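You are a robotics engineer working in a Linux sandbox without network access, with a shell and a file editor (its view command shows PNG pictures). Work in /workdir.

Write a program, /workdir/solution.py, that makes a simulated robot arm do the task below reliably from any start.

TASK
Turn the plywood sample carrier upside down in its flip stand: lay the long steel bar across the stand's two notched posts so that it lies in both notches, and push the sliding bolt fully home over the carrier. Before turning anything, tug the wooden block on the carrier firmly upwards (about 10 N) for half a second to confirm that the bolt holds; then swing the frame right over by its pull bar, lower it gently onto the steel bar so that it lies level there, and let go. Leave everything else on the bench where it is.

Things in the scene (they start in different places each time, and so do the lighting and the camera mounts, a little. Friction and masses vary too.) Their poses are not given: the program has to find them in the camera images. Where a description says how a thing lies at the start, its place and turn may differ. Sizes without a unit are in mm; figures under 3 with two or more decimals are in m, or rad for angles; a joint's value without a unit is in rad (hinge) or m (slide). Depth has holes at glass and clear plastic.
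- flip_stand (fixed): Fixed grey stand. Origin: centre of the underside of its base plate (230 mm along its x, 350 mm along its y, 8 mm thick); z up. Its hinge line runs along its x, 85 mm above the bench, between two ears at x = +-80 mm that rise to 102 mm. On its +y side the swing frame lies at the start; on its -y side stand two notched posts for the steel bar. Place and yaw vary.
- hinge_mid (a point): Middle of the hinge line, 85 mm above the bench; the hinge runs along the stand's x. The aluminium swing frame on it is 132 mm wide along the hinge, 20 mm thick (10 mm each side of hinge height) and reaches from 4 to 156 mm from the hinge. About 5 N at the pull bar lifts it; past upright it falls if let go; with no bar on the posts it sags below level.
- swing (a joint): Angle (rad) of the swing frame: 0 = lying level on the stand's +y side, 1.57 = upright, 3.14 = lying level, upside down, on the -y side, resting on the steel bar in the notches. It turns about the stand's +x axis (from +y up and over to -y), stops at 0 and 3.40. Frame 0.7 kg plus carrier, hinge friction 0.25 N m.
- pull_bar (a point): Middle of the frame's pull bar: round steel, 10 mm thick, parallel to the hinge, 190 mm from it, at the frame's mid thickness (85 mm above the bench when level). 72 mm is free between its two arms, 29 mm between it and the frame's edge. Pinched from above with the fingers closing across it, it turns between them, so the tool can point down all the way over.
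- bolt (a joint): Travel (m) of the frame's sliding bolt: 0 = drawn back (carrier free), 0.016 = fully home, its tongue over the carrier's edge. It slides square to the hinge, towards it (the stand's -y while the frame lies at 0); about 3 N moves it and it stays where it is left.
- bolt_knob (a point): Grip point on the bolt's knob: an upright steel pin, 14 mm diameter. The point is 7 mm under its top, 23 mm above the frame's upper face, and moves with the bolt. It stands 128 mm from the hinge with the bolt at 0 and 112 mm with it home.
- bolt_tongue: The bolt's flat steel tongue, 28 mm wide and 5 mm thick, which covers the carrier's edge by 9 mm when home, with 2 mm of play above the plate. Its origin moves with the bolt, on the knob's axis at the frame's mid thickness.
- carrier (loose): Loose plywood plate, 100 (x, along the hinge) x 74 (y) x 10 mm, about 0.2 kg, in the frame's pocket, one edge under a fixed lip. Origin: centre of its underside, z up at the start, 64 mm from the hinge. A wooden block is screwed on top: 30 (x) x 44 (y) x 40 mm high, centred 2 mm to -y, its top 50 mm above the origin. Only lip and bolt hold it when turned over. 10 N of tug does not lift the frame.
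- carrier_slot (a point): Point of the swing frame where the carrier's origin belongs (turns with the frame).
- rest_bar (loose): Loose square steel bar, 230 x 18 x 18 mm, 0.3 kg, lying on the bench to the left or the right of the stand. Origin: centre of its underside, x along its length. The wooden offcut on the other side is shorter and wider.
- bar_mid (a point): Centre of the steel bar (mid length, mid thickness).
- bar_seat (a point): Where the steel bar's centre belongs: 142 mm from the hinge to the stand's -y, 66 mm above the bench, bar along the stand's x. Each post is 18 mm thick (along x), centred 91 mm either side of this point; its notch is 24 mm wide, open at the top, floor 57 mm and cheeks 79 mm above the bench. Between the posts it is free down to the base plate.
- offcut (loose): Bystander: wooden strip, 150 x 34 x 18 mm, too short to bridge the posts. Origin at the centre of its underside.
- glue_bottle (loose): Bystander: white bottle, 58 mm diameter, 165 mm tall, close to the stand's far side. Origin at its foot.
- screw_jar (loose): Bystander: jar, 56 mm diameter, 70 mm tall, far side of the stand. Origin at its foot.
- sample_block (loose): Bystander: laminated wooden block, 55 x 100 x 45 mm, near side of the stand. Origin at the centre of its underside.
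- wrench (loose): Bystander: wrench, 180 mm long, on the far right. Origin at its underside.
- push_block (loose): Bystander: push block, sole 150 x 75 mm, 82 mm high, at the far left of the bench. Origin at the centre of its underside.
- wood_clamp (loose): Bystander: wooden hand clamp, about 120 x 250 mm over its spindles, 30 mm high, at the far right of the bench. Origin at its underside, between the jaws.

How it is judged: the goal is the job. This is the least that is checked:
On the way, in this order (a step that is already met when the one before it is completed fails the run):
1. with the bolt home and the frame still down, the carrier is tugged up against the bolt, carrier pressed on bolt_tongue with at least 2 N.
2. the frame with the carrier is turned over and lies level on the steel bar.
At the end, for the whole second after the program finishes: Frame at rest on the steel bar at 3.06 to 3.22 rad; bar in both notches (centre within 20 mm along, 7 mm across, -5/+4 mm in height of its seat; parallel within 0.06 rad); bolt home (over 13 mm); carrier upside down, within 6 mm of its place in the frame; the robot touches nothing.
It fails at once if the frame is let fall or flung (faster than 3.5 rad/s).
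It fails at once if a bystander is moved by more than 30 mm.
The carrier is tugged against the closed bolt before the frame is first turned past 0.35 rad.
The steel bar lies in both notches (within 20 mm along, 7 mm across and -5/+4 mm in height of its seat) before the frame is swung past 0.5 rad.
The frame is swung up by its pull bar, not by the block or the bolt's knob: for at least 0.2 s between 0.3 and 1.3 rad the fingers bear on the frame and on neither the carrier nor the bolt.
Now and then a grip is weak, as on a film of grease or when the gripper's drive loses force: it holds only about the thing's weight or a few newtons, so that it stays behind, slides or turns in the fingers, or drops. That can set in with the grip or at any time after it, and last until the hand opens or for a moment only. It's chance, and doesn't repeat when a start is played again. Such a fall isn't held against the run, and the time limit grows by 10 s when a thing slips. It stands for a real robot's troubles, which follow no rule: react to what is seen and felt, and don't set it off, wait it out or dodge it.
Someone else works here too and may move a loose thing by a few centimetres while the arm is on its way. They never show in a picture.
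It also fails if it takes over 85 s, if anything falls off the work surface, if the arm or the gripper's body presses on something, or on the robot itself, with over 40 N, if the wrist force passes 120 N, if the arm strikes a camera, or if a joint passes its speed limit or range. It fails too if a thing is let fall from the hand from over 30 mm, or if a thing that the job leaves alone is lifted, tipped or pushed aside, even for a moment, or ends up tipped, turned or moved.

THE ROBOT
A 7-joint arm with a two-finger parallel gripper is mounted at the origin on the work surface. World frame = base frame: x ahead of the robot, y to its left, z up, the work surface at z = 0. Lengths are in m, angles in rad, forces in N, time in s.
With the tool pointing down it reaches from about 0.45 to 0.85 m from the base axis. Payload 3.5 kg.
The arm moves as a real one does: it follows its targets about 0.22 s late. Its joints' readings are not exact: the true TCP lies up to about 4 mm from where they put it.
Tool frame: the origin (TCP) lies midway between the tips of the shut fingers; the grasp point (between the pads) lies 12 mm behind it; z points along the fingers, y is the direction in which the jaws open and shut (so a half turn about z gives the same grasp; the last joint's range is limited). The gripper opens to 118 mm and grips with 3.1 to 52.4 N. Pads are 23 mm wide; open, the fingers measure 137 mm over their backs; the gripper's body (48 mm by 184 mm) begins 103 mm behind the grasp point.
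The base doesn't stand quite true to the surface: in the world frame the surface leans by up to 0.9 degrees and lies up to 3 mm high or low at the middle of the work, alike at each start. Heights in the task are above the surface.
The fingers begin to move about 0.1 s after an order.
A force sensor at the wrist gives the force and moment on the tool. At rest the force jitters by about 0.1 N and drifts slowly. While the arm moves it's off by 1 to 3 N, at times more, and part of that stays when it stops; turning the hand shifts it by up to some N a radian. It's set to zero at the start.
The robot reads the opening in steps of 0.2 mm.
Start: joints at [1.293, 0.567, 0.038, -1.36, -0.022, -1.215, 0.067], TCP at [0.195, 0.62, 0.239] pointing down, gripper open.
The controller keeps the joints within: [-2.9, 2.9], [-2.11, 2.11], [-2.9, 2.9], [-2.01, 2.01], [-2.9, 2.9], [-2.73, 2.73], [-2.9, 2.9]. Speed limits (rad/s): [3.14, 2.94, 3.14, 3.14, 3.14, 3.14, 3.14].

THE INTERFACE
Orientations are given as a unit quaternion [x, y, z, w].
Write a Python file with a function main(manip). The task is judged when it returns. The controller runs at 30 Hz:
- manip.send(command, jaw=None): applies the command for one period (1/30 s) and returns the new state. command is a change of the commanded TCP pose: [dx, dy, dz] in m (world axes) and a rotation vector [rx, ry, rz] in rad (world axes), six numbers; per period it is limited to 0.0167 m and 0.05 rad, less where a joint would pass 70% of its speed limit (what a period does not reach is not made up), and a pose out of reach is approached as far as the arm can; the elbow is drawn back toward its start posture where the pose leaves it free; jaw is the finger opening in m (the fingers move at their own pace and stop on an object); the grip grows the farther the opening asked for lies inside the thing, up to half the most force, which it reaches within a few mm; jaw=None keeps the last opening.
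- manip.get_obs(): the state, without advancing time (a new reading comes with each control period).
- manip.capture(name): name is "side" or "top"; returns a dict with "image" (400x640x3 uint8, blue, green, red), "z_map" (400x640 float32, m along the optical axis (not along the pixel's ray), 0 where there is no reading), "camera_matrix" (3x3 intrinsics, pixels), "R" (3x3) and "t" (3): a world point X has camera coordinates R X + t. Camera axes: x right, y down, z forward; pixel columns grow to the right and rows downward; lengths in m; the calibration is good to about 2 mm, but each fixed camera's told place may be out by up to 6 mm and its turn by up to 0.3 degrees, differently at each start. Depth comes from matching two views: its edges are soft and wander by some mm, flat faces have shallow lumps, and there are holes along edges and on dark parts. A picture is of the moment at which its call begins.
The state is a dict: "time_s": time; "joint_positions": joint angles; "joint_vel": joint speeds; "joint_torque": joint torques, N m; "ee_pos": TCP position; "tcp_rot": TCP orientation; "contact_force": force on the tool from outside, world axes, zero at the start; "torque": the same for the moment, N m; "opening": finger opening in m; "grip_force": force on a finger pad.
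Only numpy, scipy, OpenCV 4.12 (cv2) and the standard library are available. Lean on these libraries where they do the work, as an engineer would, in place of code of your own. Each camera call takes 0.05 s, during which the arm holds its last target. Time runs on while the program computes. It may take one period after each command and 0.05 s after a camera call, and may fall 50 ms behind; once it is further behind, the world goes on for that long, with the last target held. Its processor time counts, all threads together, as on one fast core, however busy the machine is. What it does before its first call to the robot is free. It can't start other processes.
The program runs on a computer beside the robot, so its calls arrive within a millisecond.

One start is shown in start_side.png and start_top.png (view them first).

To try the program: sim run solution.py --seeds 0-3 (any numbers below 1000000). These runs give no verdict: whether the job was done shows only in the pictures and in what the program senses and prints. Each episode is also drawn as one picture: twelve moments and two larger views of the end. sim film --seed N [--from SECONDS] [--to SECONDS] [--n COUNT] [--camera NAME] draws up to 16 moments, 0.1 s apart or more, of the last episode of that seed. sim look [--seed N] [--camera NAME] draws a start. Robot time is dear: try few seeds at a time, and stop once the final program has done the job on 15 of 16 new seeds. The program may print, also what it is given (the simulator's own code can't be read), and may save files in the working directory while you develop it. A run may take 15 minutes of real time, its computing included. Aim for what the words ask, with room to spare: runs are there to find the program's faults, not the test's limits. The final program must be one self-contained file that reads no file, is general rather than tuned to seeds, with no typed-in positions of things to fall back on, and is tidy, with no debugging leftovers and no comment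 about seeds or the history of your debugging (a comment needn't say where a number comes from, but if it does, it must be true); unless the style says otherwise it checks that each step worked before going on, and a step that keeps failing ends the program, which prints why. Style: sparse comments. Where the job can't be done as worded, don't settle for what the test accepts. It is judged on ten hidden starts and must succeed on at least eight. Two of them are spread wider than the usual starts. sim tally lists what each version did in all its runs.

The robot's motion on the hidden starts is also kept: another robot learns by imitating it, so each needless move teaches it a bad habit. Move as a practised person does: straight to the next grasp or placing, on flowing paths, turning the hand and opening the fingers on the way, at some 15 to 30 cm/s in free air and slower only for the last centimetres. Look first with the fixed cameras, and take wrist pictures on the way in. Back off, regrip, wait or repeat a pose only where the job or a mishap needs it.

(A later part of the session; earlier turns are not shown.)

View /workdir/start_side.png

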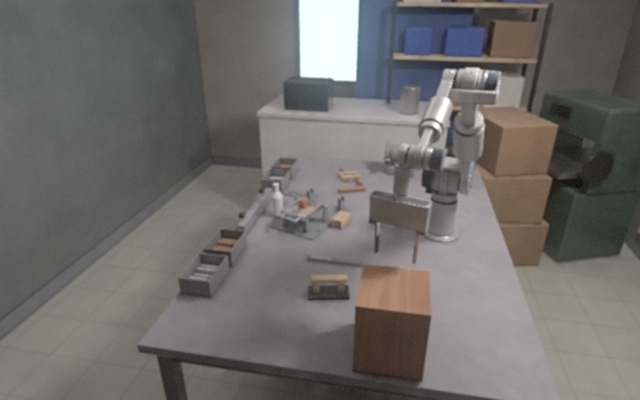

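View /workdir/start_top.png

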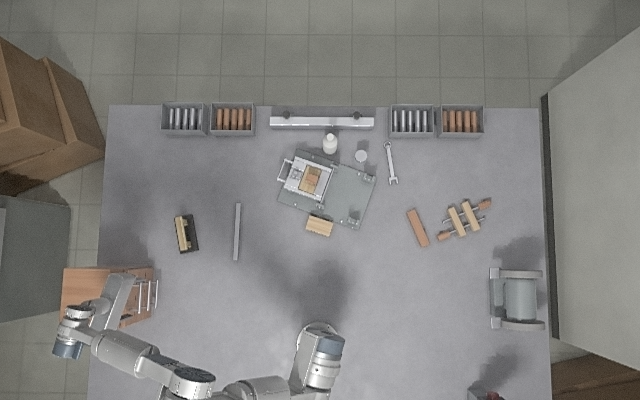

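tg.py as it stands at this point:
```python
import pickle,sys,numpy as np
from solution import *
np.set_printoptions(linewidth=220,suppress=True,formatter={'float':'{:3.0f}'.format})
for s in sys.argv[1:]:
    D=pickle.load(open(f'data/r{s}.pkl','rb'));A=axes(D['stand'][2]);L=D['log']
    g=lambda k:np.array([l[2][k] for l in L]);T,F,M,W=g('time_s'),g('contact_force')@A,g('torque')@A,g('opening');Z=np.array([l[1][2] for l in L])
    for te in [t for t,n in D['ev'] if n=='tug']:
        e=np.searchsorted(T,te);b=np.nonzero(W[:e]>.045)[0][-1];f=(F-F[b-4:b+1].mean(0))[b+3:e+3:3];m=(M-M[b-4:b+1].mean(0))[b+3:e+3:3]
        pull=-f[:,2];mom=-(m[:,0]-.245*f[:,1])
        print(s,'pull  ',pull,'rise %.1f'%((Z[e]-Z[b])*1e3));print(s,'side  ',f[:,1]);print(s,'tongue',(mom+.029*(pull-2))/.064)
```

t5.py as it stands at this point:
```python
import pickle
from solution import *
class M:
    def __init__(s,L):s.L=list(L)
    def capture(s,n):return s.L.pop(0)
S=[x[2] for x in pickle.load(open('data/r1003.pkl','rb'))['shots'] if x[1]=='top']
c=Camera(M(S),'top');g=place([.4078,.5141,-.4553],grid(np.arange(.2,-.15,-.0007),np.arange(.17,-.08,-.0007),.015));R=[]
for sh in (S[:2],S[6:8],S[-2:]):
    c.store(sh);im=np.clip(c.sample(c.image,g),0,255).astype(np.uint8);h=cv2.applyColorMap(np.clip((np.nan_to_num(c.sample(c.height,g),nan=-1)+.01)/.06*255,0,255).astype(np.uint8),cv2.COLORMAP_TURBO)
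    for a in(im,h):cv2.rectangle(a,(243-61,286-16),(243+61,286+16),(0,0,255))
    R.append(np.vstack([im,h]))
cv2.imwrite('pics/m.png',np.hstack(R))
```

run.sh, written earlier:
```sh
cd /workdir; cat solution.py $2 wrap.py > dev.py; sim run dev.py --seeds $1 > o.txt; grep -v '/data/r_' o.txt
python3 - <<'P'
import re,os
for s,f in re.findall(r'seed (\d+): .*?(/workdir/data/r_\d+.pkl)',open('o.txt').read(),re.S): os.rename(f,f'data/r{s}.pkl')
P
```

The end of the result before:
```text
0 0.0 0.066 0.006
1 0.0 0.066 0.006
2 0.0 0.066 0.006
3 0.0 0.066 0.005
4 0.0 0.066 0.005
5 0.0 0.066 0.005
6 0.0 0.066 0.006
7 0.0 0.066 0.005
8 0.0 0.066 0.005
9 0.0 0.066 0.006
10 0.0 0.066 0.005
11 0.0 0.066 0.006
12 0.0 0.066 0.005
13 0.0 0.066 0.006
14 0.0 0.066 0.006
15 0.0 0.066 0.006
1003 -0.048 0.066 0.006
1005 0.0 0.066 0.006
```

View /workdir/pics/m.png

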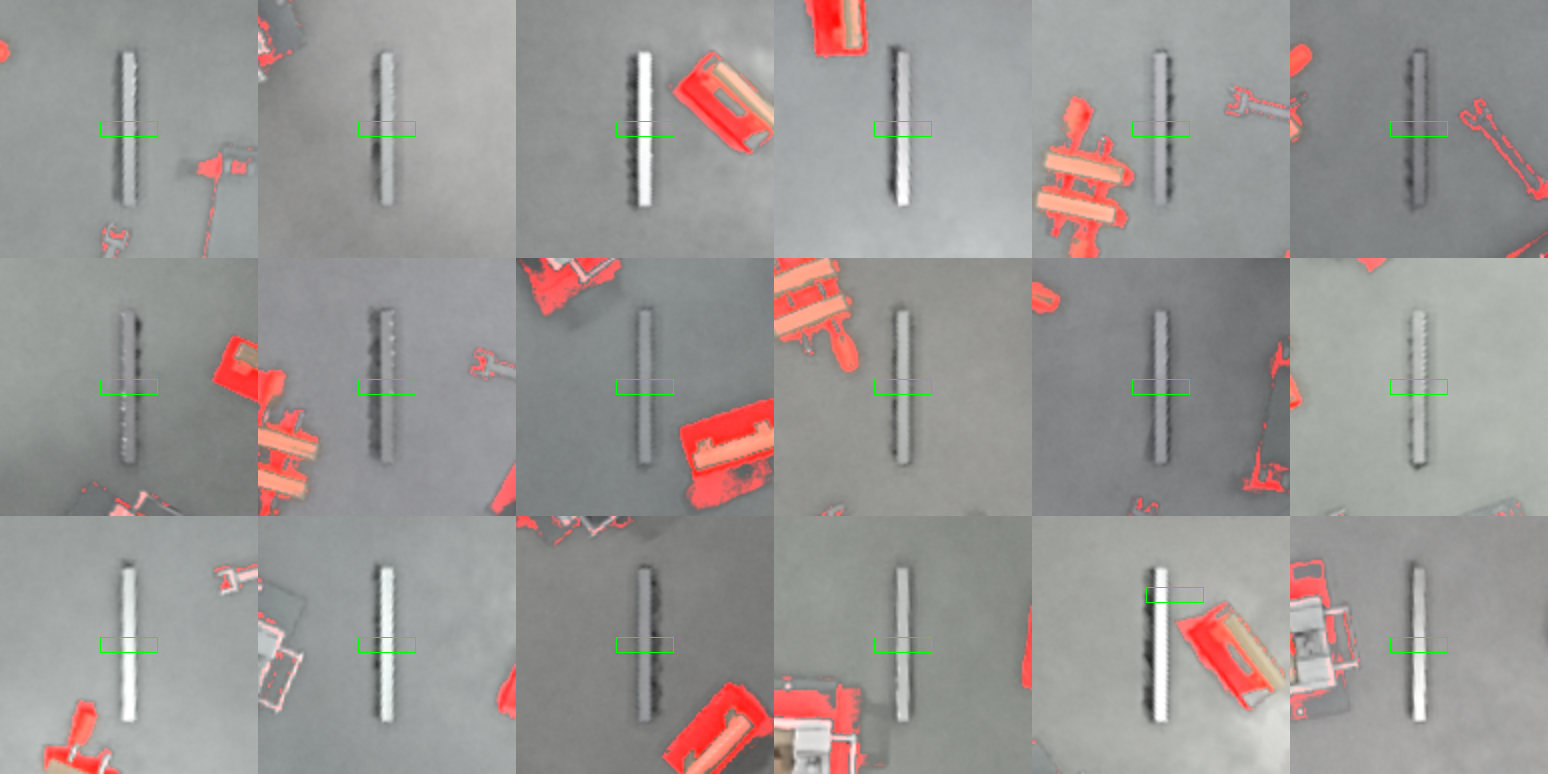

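```bash
cd /workdir; bash run.sh 1003,1005; bash run.sh 1002,10 p3.py >/dev/null; python3 tg.py 1003 1005 1002 10; sed -i 's/S\[6:8\]/S[5:6]/' t5.py; python3 t5.py
```

View /workdir/pics/m.png

```text
seed 1003: ran (28.27 s, 0.47 s of it while the program computed)
  peaks (forces smoothed over 0.04 s; joint_speed as a share of its limit): {'wrist_N': 24.47, 'joint_speed': 0.47}; upsets: ['rest_bar was moved 34 mm at 1.3 s']
  printed:
    stand [0.6042 0.0976 0.1115] bar [ 0.4228  0.4834  0.018  -0.4553 -0.    ]
    4.95 correct [ 0.     -6.5801] [  0.1 129.  110. ]
    5.15 push_bolt True [  0.3 127.2 110.2]
    6.45 correct [0.1952 0.    ] [ -0.   62.3 110. ]
    the bolt held a tug of 11 N
    7.65 tug True [  0.3  61.4 112. ]
    9.13 new_pose [ 0.4087  0.5076 -0.4553] [-45.4 190.7 147.2]
    the bar has been moved
    11.95 reach_bar True [-189.2  461.4    6.7]
    17.58 seat_bar True [ -47.8 -142.1   62.1]
      bar in stand [  -0.7564 -142.9838    0.    ] 0.008
    19.43 check_notches True [ -6.3 138.9 158.1]
    the bar lies in the notches, 1 mm off centre
    20.70 correct [0.     0.0725] [  0.3 190.   66.6]
    25.77 swing True [   0.1 -189.5   62.8]
    26.92 frame_angle 3.16 
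    the frame lies over at 3.16 rad, set down on the bar
    qmin [-0.09  0.44 -0.34 -1.8  -0.04 -1.22 -1.38] qmax [ 1.29  0.87  0.04 -1.36  0.3  -0.72  1.41]
    tug [-3. -1. -0.  2.  2.  3.  6.  8.  9. 10. 10. 11. 11. 11.]
    ['push_bolt 11', 'tug 15', 'reach_bar 3', 'seat_bar 23', 'swing 26']
seed 1005: ran (25.92 s, 0.49 s of it while the program computed)
  peaks (forces smoothed over 0.04 s; joint_speed as a share of its limit): {'wrist_N': 34.37, 'joint_speed': 0.45}
  printed:
    stand [ 0.4671 -0.0499  0.0983] bar [ 0.4752  0.2454  0.018  -0.0875 -0.    ]
    4.62 correct [0.     1.6897] [  0.4 128.9 110.1]
    4.83 push_bolt True [  0.  127.6 109.8]
    6.16 correct [0.0427 0.    ] [ -0.   62.  109.9]
    the bolt held a tug of 16 N
    7.99 tug True [ -0.9  60.7 112.7]
    10.96 reach_bar True [ 37.6 294.2   9.9]
    15.39 seat_bar True [   0.2 -141.9   61.3]
      bar in stand [   0.8019 -143.0117    0.    ] 0.002
    17.24 check_notches True [  1.4 135.6 156.4]
    the bar lies in the notches, 1 mm off centre
    18.51 correct [0.    0.462] [  0.3 190.   66.5]
    23.41 swing True [  -0.5 -189.8   64.4]
    24.56 frame_angle 3.18 
    the frame lies over at 3.18 rad, set down on the bar
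    qmin [-0.24  0.33 -0.54 -1.99 -0.03 -1.22 -1.73] qmax [ 1.29  0.82  0.04 -1.36  0.53 -0.63  0.24]
    tug [ 1.  2.  2.  3.  4.  4.  4.  4.  4.  4.  3.  3.  3.  3. 17. 21. 17. 16. 15. 16. 15.]
    ['push_bolt 15', 'tug 21', 'reach_bar 4', 'seat_bar 26', 'swing 34']
seed 1003 drawn, picture: /workdir/pics/film_51_1003.png
seed 1005 drawn, picture: /workdir/pics/film_51_1005.png
2 run
1003 pull   [ -0  -2  -1  -0   2   3   3   6   8   9  10  11  11  11  11] rise 2.0
1003 side   [  0   1   1   1  -0   3   6   7   8   7   7   7   6   7   9]
1003 tongue [ -0  -1  -0  -0  -1   0   0   4   6   7   8   7   7   8   9]
1005 pull   [  0   1   2   2   3   4   4   4   4   4   4   3   3   3   3  17  21  17  16  15  16] rise 3.3
1005 side   [  0   0   0   0   4   8  10  10  10   9   8   7   6   6   5   3   3  11  14  13  14]
1005 tongue [ -0  -0   1   0   1   0   1   1   1   0   0   1  -0  -0   0   9   4   6   6   6   6]
1002 pull   [ -1  -2   0  -4   3   4   8  11  13  13  13  13  13] rise 1.9
1002 side   [  0   0   0   0   1   4   6   8   8   9   9   9   9]
1002 tongue [ -1   0   1  -1   1  -0   4   7   7   9   8   8   8]
10 pull   [  0 -10 -10 -10  -4  -3  -3   3   3   3   3   7  10  12  13  13  14  14] rise 2.1
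10 side   [  0   1   2   2   3   6   8   6   6   8   8   8   9   8   7   7   7   7]
10 tongue [  0  -3  -3  -3   1   2   1   1   2   1   2   5   8   9   8   8   8   8]
```

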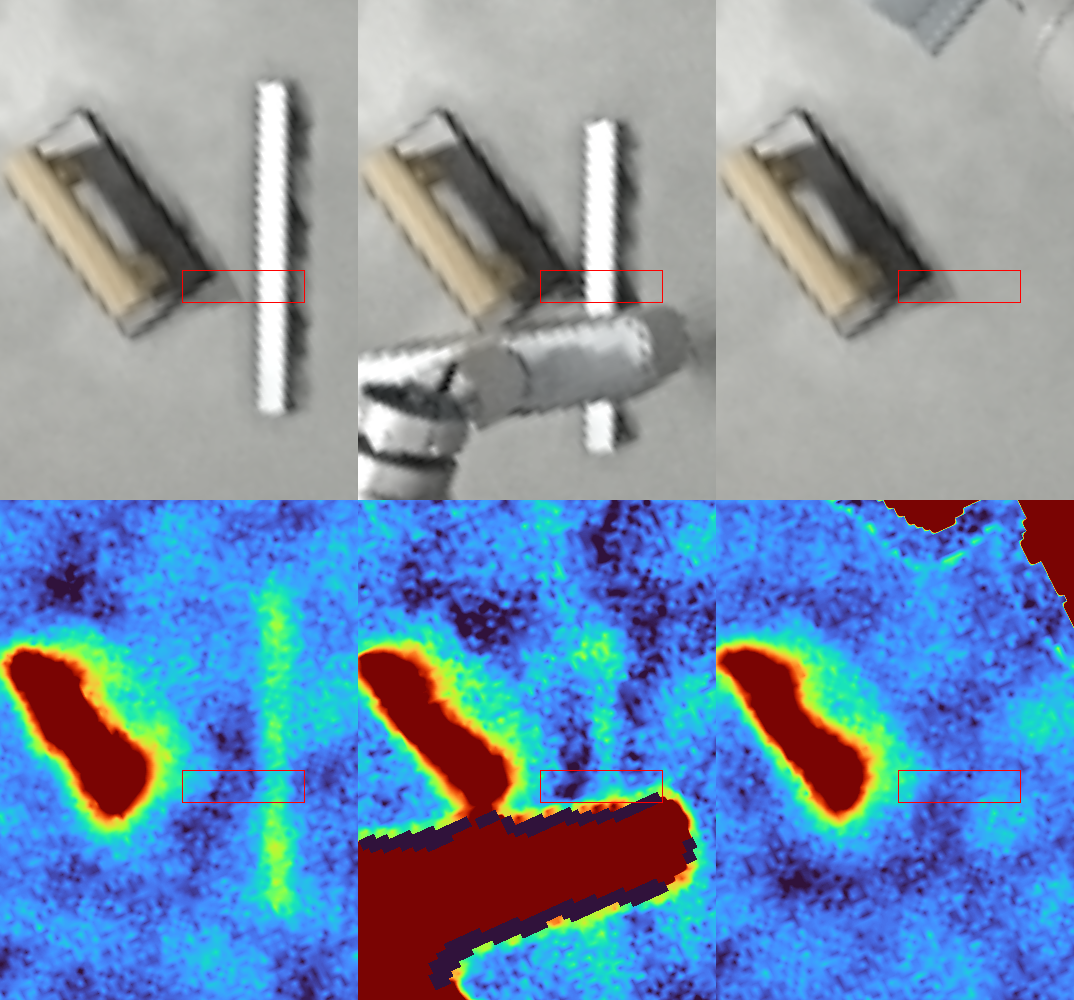

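```bash
cd /workdir; awk 'length>120{print FILENAME": "FNR}' solution.py; md5sum solution.py; sim run solution.py --seeds 2000-2003; sim run solution.py --seeds 2004-2007; sim film --seed 2000 --n 2 --camera top
```

```text
c62382800f3ce9d8444687b654d01ab3  solution.py
seed 2000: ran (26.39 s, 0.33 s of it while the program computed)
  peaks (forces smoothed over 0.04 s; joint_speed as a share of its limit): {'wrist_N': 33.17, 'joint_speed': 0.18}; upsets: ['rest_bar was moved 18 mm at 10.6 s']
  printed:
    the tug met no hold: gripping again
    the bolt held a tug of 14 N
    the bar has been moved
    the bar lies in the notches, 0 mm off centre
    the frame lies over at 3.18 rad, set down on the bar
seed 2001: ran (25.79 s, 0.36 s of it while the program computed)
  peaks (forces smoothed over 0.04 s; joint_speed as a share of its limit): {'wrist_N': 25.3, 'joint_speed': 0.31}
  printed:
    the bolt held a tug of 11 N
    the bar lies in the notches, 3 mm off centre
    the frame lies over at 3.18 rad, set down on the bar
seed 2002: ran (24.78 s, 0.35 s of it while the program computed)
  peaks (forces smoothed over 0.04 s; joint_speed as a share of its limit): {'wrist_N': 33.55, 'joint_speed': 0.19}
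  printed:
    the bolt held a tug of 14 N
    the bar lies in the notches, 1 mm off centre
    the frame lies over at 3.16 rad, set down on the bar
seed 2003: ran (26.51 s, 0.34 s of it while the program computed)
  peaks (forces smoothed over 0.04 s; joint_speed as a share of its limit): {'wrist_N': 28.13, 'joint_speed': 0.48}
  printed:
    the bolt held a tug of 13 N
    the bar lies in the notches, 1 mm off centre
    the frame lies over at 3.16 rad, set down on the bar
seed 2000 drawn, picture: /workdir/pics/film_57_2000.png
seed 2001 drawn, picture: /workdir/pics/film_57_2001.png
seed 2002 drawn, picture: /workdir/pics/film_57_2002.png
seed 2003 drawn, picture: /workdir/pics/film_57_2003.png
4 run
seed 2004: ran (25.55 s, 0.35 s of it while the program computed)
  peaks (forces smoothed over 0.04 s; joint_speed as a share of its limit): {'wrist_N': 27.36, 'joint_speed': 0.5}; upsets: ['rest_bar was moved 35 mm at 2.0 s']
  printed:
    the bolt held a tug of 13 N
    the bar has been moved
    the bar lies in the notches, 4 mm off centre
    the frame lies over at 3.18 rad, set down on the bar
seed 2005: ran (35.21 s, 1.84 s of it while the program computed)
  peaks (forces smoothed over 0.04 s; joint_speed as a share of its limit): {'wrist_N': 22.87, 'joint_speed': 0.48}; upsets: ['rest_bar was moved 27 mm at 9.5 s']
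  printed:
    the bolt held a tug of 13 N
    the bar has been moved
    the grip on the bar is weak: setting it down
    the grip on the bar is weak: setting it down
    the bar is not in the notches: taking it again
    the bar lies in the notches, 1 mm off centre
    the frame lies over at 3.16 rad, set down on the bar
seed 2006: ran (26.5 s, 0.37 s of it while the program computed)
  peaks (forces smoothed over 0.04 s; joint_speed as a share of its limit): {'wrist_N': 19.45, 'joint_speed': 0.25}; upsets: ['rest_bar was moved 24 mm at 10.0 s']
  printed:
    the bolt held a tug of 12 N
    the bar has been moved
    the bar lies in the notches, 2 mm off centre
    the frame lies over at 3.16 rad, set down on the bar
seed 2007: ran (27.19 s, 0.36 s of it while the program computed)
  peaks (forces smoothed over 0.04 s; joint_speed as a share of its limit): {'wrist_N': 24.58, 'joint_speed': 0.24}; upsets: ['rest_bar was moved 34 mm at 11.0 s']
  printed:
    the tug met no hold: gripping again
    the bolt held a tug of 11 N
    the bar has been moved
    the bar lies in the notches, 2 mm off centre
    the frame lies over at 3.16 rad, set down on the bar
seed 2004 drawn, picture: /workdir/pics/film_61_2004.png
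seed 2005 drawn, picture: /workdir/pics/film_61_2005.png
seed 2006 drawn, picture: /workdir/pics/film_61_2006.png
seed 2007 drawn, picture: /workdir/pics/film_61_2007.png
4 run
picture: /workdir/pics/part_0_2000.png
```

```bash
cd /workdir; sim run solution.py --seeds 2008-2011 | grep -v drawn; sim run solution.py --seeds 2012-2015 | grep -v drawn; for s in $(seq 2001 2015); do sim film --seed $s --n 2 --camera top; done | tail -2; python3 -c "
import cv2;print(cv2.imread('pics/part_0_2000.png').shape)"
```

View /workdir/pics/part_0_2000.png

```text
seed 2008: ran (25.53 s, 0.4 s of it while the program computed)
  peaks (forces smoothed over 0.04 s; joint_speed as a share of its limit): {'wrist_N': 29.32, 'joint_speed': 0.16}
  printed:
    the bolt held a tug of 12 N
    the bar lies in the notches, 1 mm off centre
    the frame lies over at 3.12 rad, set down on the bar
seed 2009: ran (26.03 s, 0.37 s of it while the program computed)
  peaks (forces smoothed over 0.04 s; joint_speed as a share of its limit): {'wrist_N': 26.64, 'joint_speed': 0.19}; upsets: ['rest_bar was moved 31 mm at 9.4 s']
  printed:
    the bolt held a tug of 13 N
    the bar has been moved
    the bar lies in the notches, 1 mm off centre
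    the frame lies over at 3.20 rad, set down on the bar
seed 2010: ran (25.57 s, 0.37 s of it while the program computed)
  peaks (forces smoothed over 0.04 s; joint_speed as a share of its limit): {'wrist_N': 44.45, 'joint_speed': 0.47}
  printed:
    the bolt held a tug of 9 N
    the bar lies in the notches, 2 mm off centre
    the frame lies over at 3.22 rad, set down on the bar
seed 2011: ran (27.42 s, 0.42 s of it while the program computed)
  peaks (forces smoothed over 0.04 s; joint_speed as a share of its limit): {'wrist_N': 32.39, 'joint_speed': 0.21}; upsets: ['rest_bar was moved 30 mm at 1.8 s']
  printed:
    the tug met no hold: gripping again
    the bolt held a tug of 11 N
    the bar has been moved
    the bar lies in the notches, 1 mm off centre
    the frame lies over at 3.14 rad, set down on the bar
4 run
seed 2012: ran (24.94 s, 0.38 s of it while the program computed)
  peaks (forces smoothed over 0.04 s; joint_speed as a share of its limit): {'wrist_N': 30.92, 'joint_speed': 0.4}
  printed:
    the bolt held a tug of 13 N
    the bar lies in the notches, 4 mm off centre
    the frame lies over at 3.14 rad, set down on the bar
seed 2013: ran (25.77 s, 0.3 s of it while the program computed)
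  peaks (forces smoothed over 0.04 s; joint_speed as a share of its limit): {'wrist_N': 18.74, 'joint_speed': 0.29}; upsets: ['rest_bar was moved 24 mm at 9.7 s']
  printed:
    the bolt held a tug of 10 N
    the bar has been moved
    the bar lies in the notches, 1 mm off centre
    the frame lies over at 3.14 rad, set down on the bar
seed 2014: ran (24.21 s, 0.41 s of it while the program computed)
  peaks (forces smoothed over 0.04 s; joint_speed as a share of its limit): {'wrist_N': 34.59, 'joint_speed': 0.38}; upsets: ['rest_bar was moved 28 mm at 1.7 s']
  printed:
    the bolt held a tug of 12 N
    the bar has been moved
    the bar lies in the notches, 2 mm off centre
    the frame lies over at 3.18 rad, set down on the bar
seed 2015: ran (26.17 s, 0.37 s of it while the program computed)
  peaks (forces smoothed over 0.04 s; joint_speed as a share of its limit): {'wrist_N': 25.86, 'joint_speed': 0.46}; upsets: ['rest_bar was moved 31 mm at 2.0 s']
  printed:
    the bolt held a tug of 13 N
    the bar has been moved
    the bar lies in the notches, 2 mm off centre
    the frame lies over at 3.16 rad, set down on the bar
4 run
picture: /workdir/pics/part_14_2014.png
picture: /workdir/pics/part_15_2015.png
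(450, 1200, 3)
```

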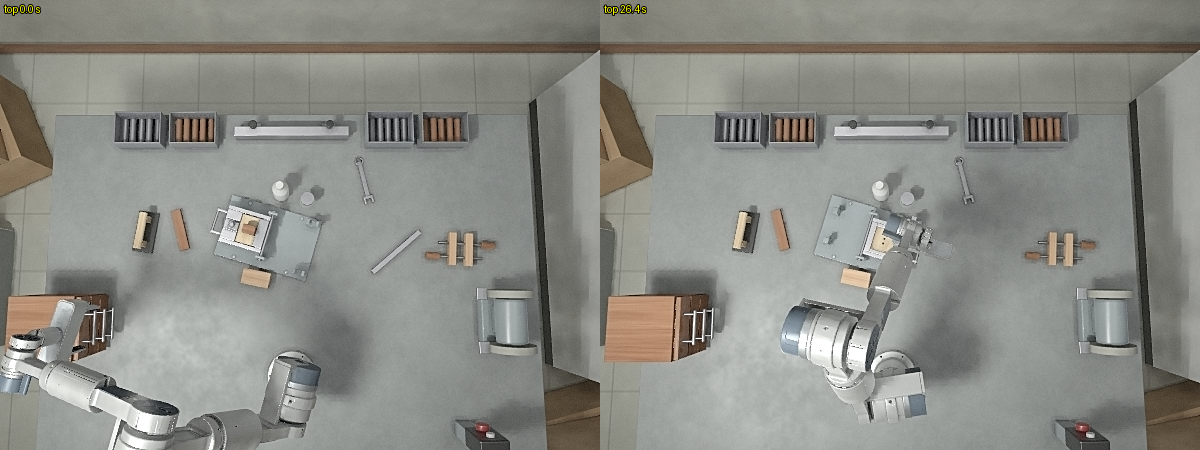

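```bash
cd /workdir; python3 - <<'E'
import cv2,glob,numpy as np
R=[]
for s in range(2000,2016):
    g=cv2.imread(glob.glob(f'pics/part_*_{s}.png')[0],0);a,b=g[:,:600],g[:,600:]
    im=cv2.resize(np.dstack([b,b,a])[125:320,110:510],None,fx=1.25,fy=1.25,interpolation=cv2.INTER_CUBIC);cv2.putText(im,str(s),(4,235),0,.6,(0,255,255),2);R.append(im)
cv2.imwrite('pics/m.png',np.vstack([np.hstack(R[i:i+4]) for i in range(0,16,4)]))
E
md5sum solution.py; sim tally | tail -8
```

View /workdir/pics/m.png

```text
c62382800f3ce9d8444687b654d01ab3  solution.py
version 12, dev.py: 1 runs, on seeds 0; peak wrist force 26 N, highest fall 58 mm, largest shift of a thing to be left alone 0 mm
version 13, dev.py: 1 runs, on seeds 8; peak wrist force 29 N, highest fall 121 mm, largest shift of a thing to be left alone 0 mm
version 14, dev.py: 4 runs, on seeds 6-7,11-12; peak wrist force 49 N, highest fall 0 mm, largest shift of a thing to be left alone 0 mm
version 15, solution.py: 8 runs, on seeds 1000-1007; peak wrist force 57 N, highest fall 1 mm, largest shift of a thing to be left alone 23 mm
version 16, dev.py: 2 runs, on seeds 1003,1005; peak wrist force 63 N, highest fall 1 mm, largest shift of a thing to be left alone 16 mm
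version 17, dev.py: 2 runs, on seeds 1003,1005; peak wrist force 34 N, highest fall 1 mm, largest shift of a thing to be left alone 0 mm
version 18, dev.py: 2 runs, on seeds 10,1002; peak wrist force 16 N, highest fall 0 mm, largest shift of a thing to be left alone 0 mm
version 19, solution.py as it stands: 16 runs, on seeds 2000-2015; peak wrist force 44 N, highest fall 0 mm, largest shift of a thing to be left alone 0 mm
```

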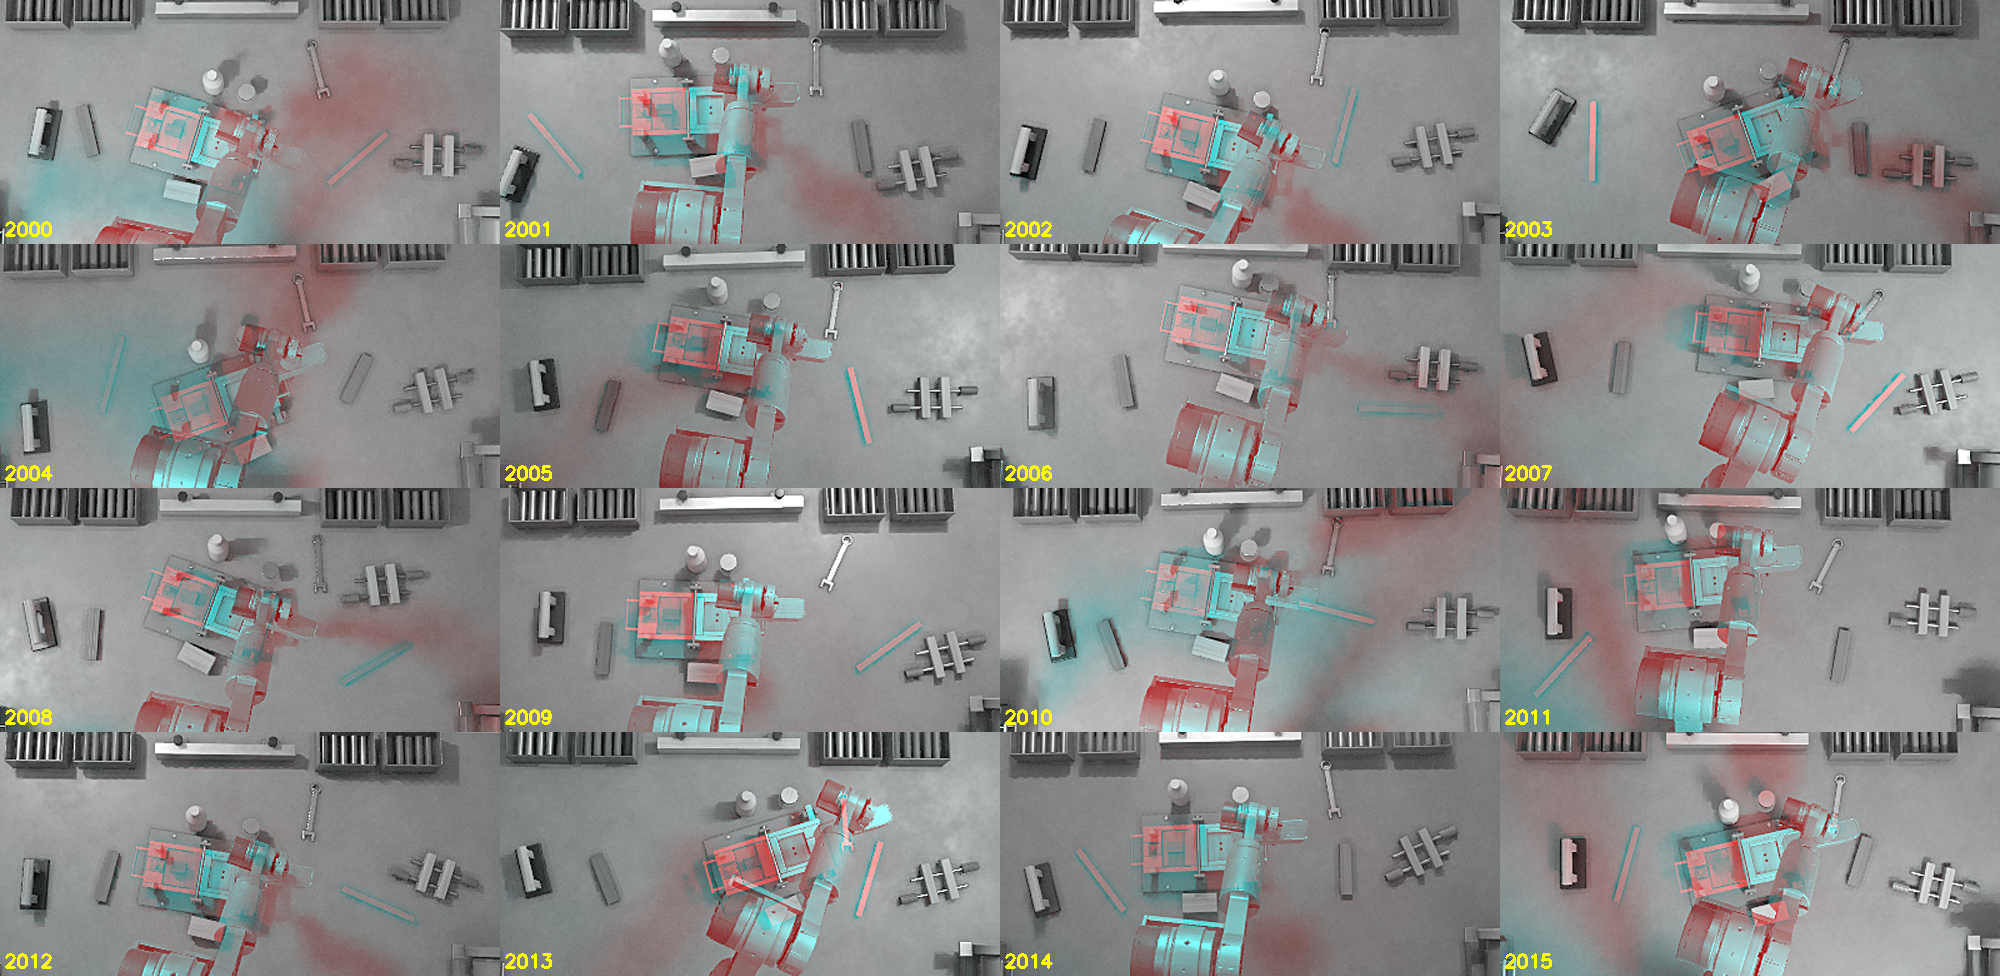

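```bash
cd /workdir; sim tally; md5sum solution.py; grep -nE "open\(|pickle|seed" solution.py
```

```text
versions 1-7: 27 runs
version 8, dev.py: 3 runs, on seeds 5,10,15; peak wrist force 17 N, highest fall 0 mm, largest shift of a thing to be left alone 0 mm
version 9, dev.py: 1 runs, on seeds 0; peak wrist force 88 N, highest fall 2 mm, largest shift of a thing to be left alone 0 mm
version 10, dev.py: 1 runs, on seeds 13; peak wrist force 87 N, highest fall 44 mm, largest shift of a thing to be left alone 0 mm
version 11, dev.py: 1 runs, on seeds 0; peak wrist force 126 N, highest fall 61 mm, largest shift of a thing to be left alone 0 mm
version 12, dev.py: 1 runs, on seeds 0; peak wrist force 26 N, highest fall 58 mm, largest shift of a thing to be left alone 0 mm
version 13, dev.py: 1 runs, on seeds 8; peak wrist force 29 N, highest fall 121 mm, largest shift of a thing to be left alone 0 mm
version 14, dev.py: 4 runs, on seeds 6-7,11-12; peak wrist force 49 N, highest fall 0 mm, largest shift of a thing to be left alone 0 mm
version 15, solution.py: 8 runs, on seeds 1000-1007; peak wrist force 57 N, highest fall 1 mm, largest shift of a thing to be left alone 23 mm
version 16, dev.py: 2 runs, on seeds 1003,1005; peak wrist force 63 N, highest fall 1 mm, largest shift of a thing to be left alone 16 mm
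version 17, dev.py: 2 runs, on seeds 1003,1005; peak wrist force 34 N, highest fall 1 mm, largest shift of a thing to be left alone 0 mm
version 18, dev.py: 2 runs, on seeds 10,1002; peak wrist force 16 N, highest fall 0 mm, largest shift of a thing to be left alone 0 mm
version 19, solution.py as it stands: 16 runs, on seeds 2000-2015; peak wrist force 44 N, highest fall 0 mm, largest shift of a thing to be left alone 0 mm
c62382800f3ce9d8444687b654d01ab3  solution.py
```

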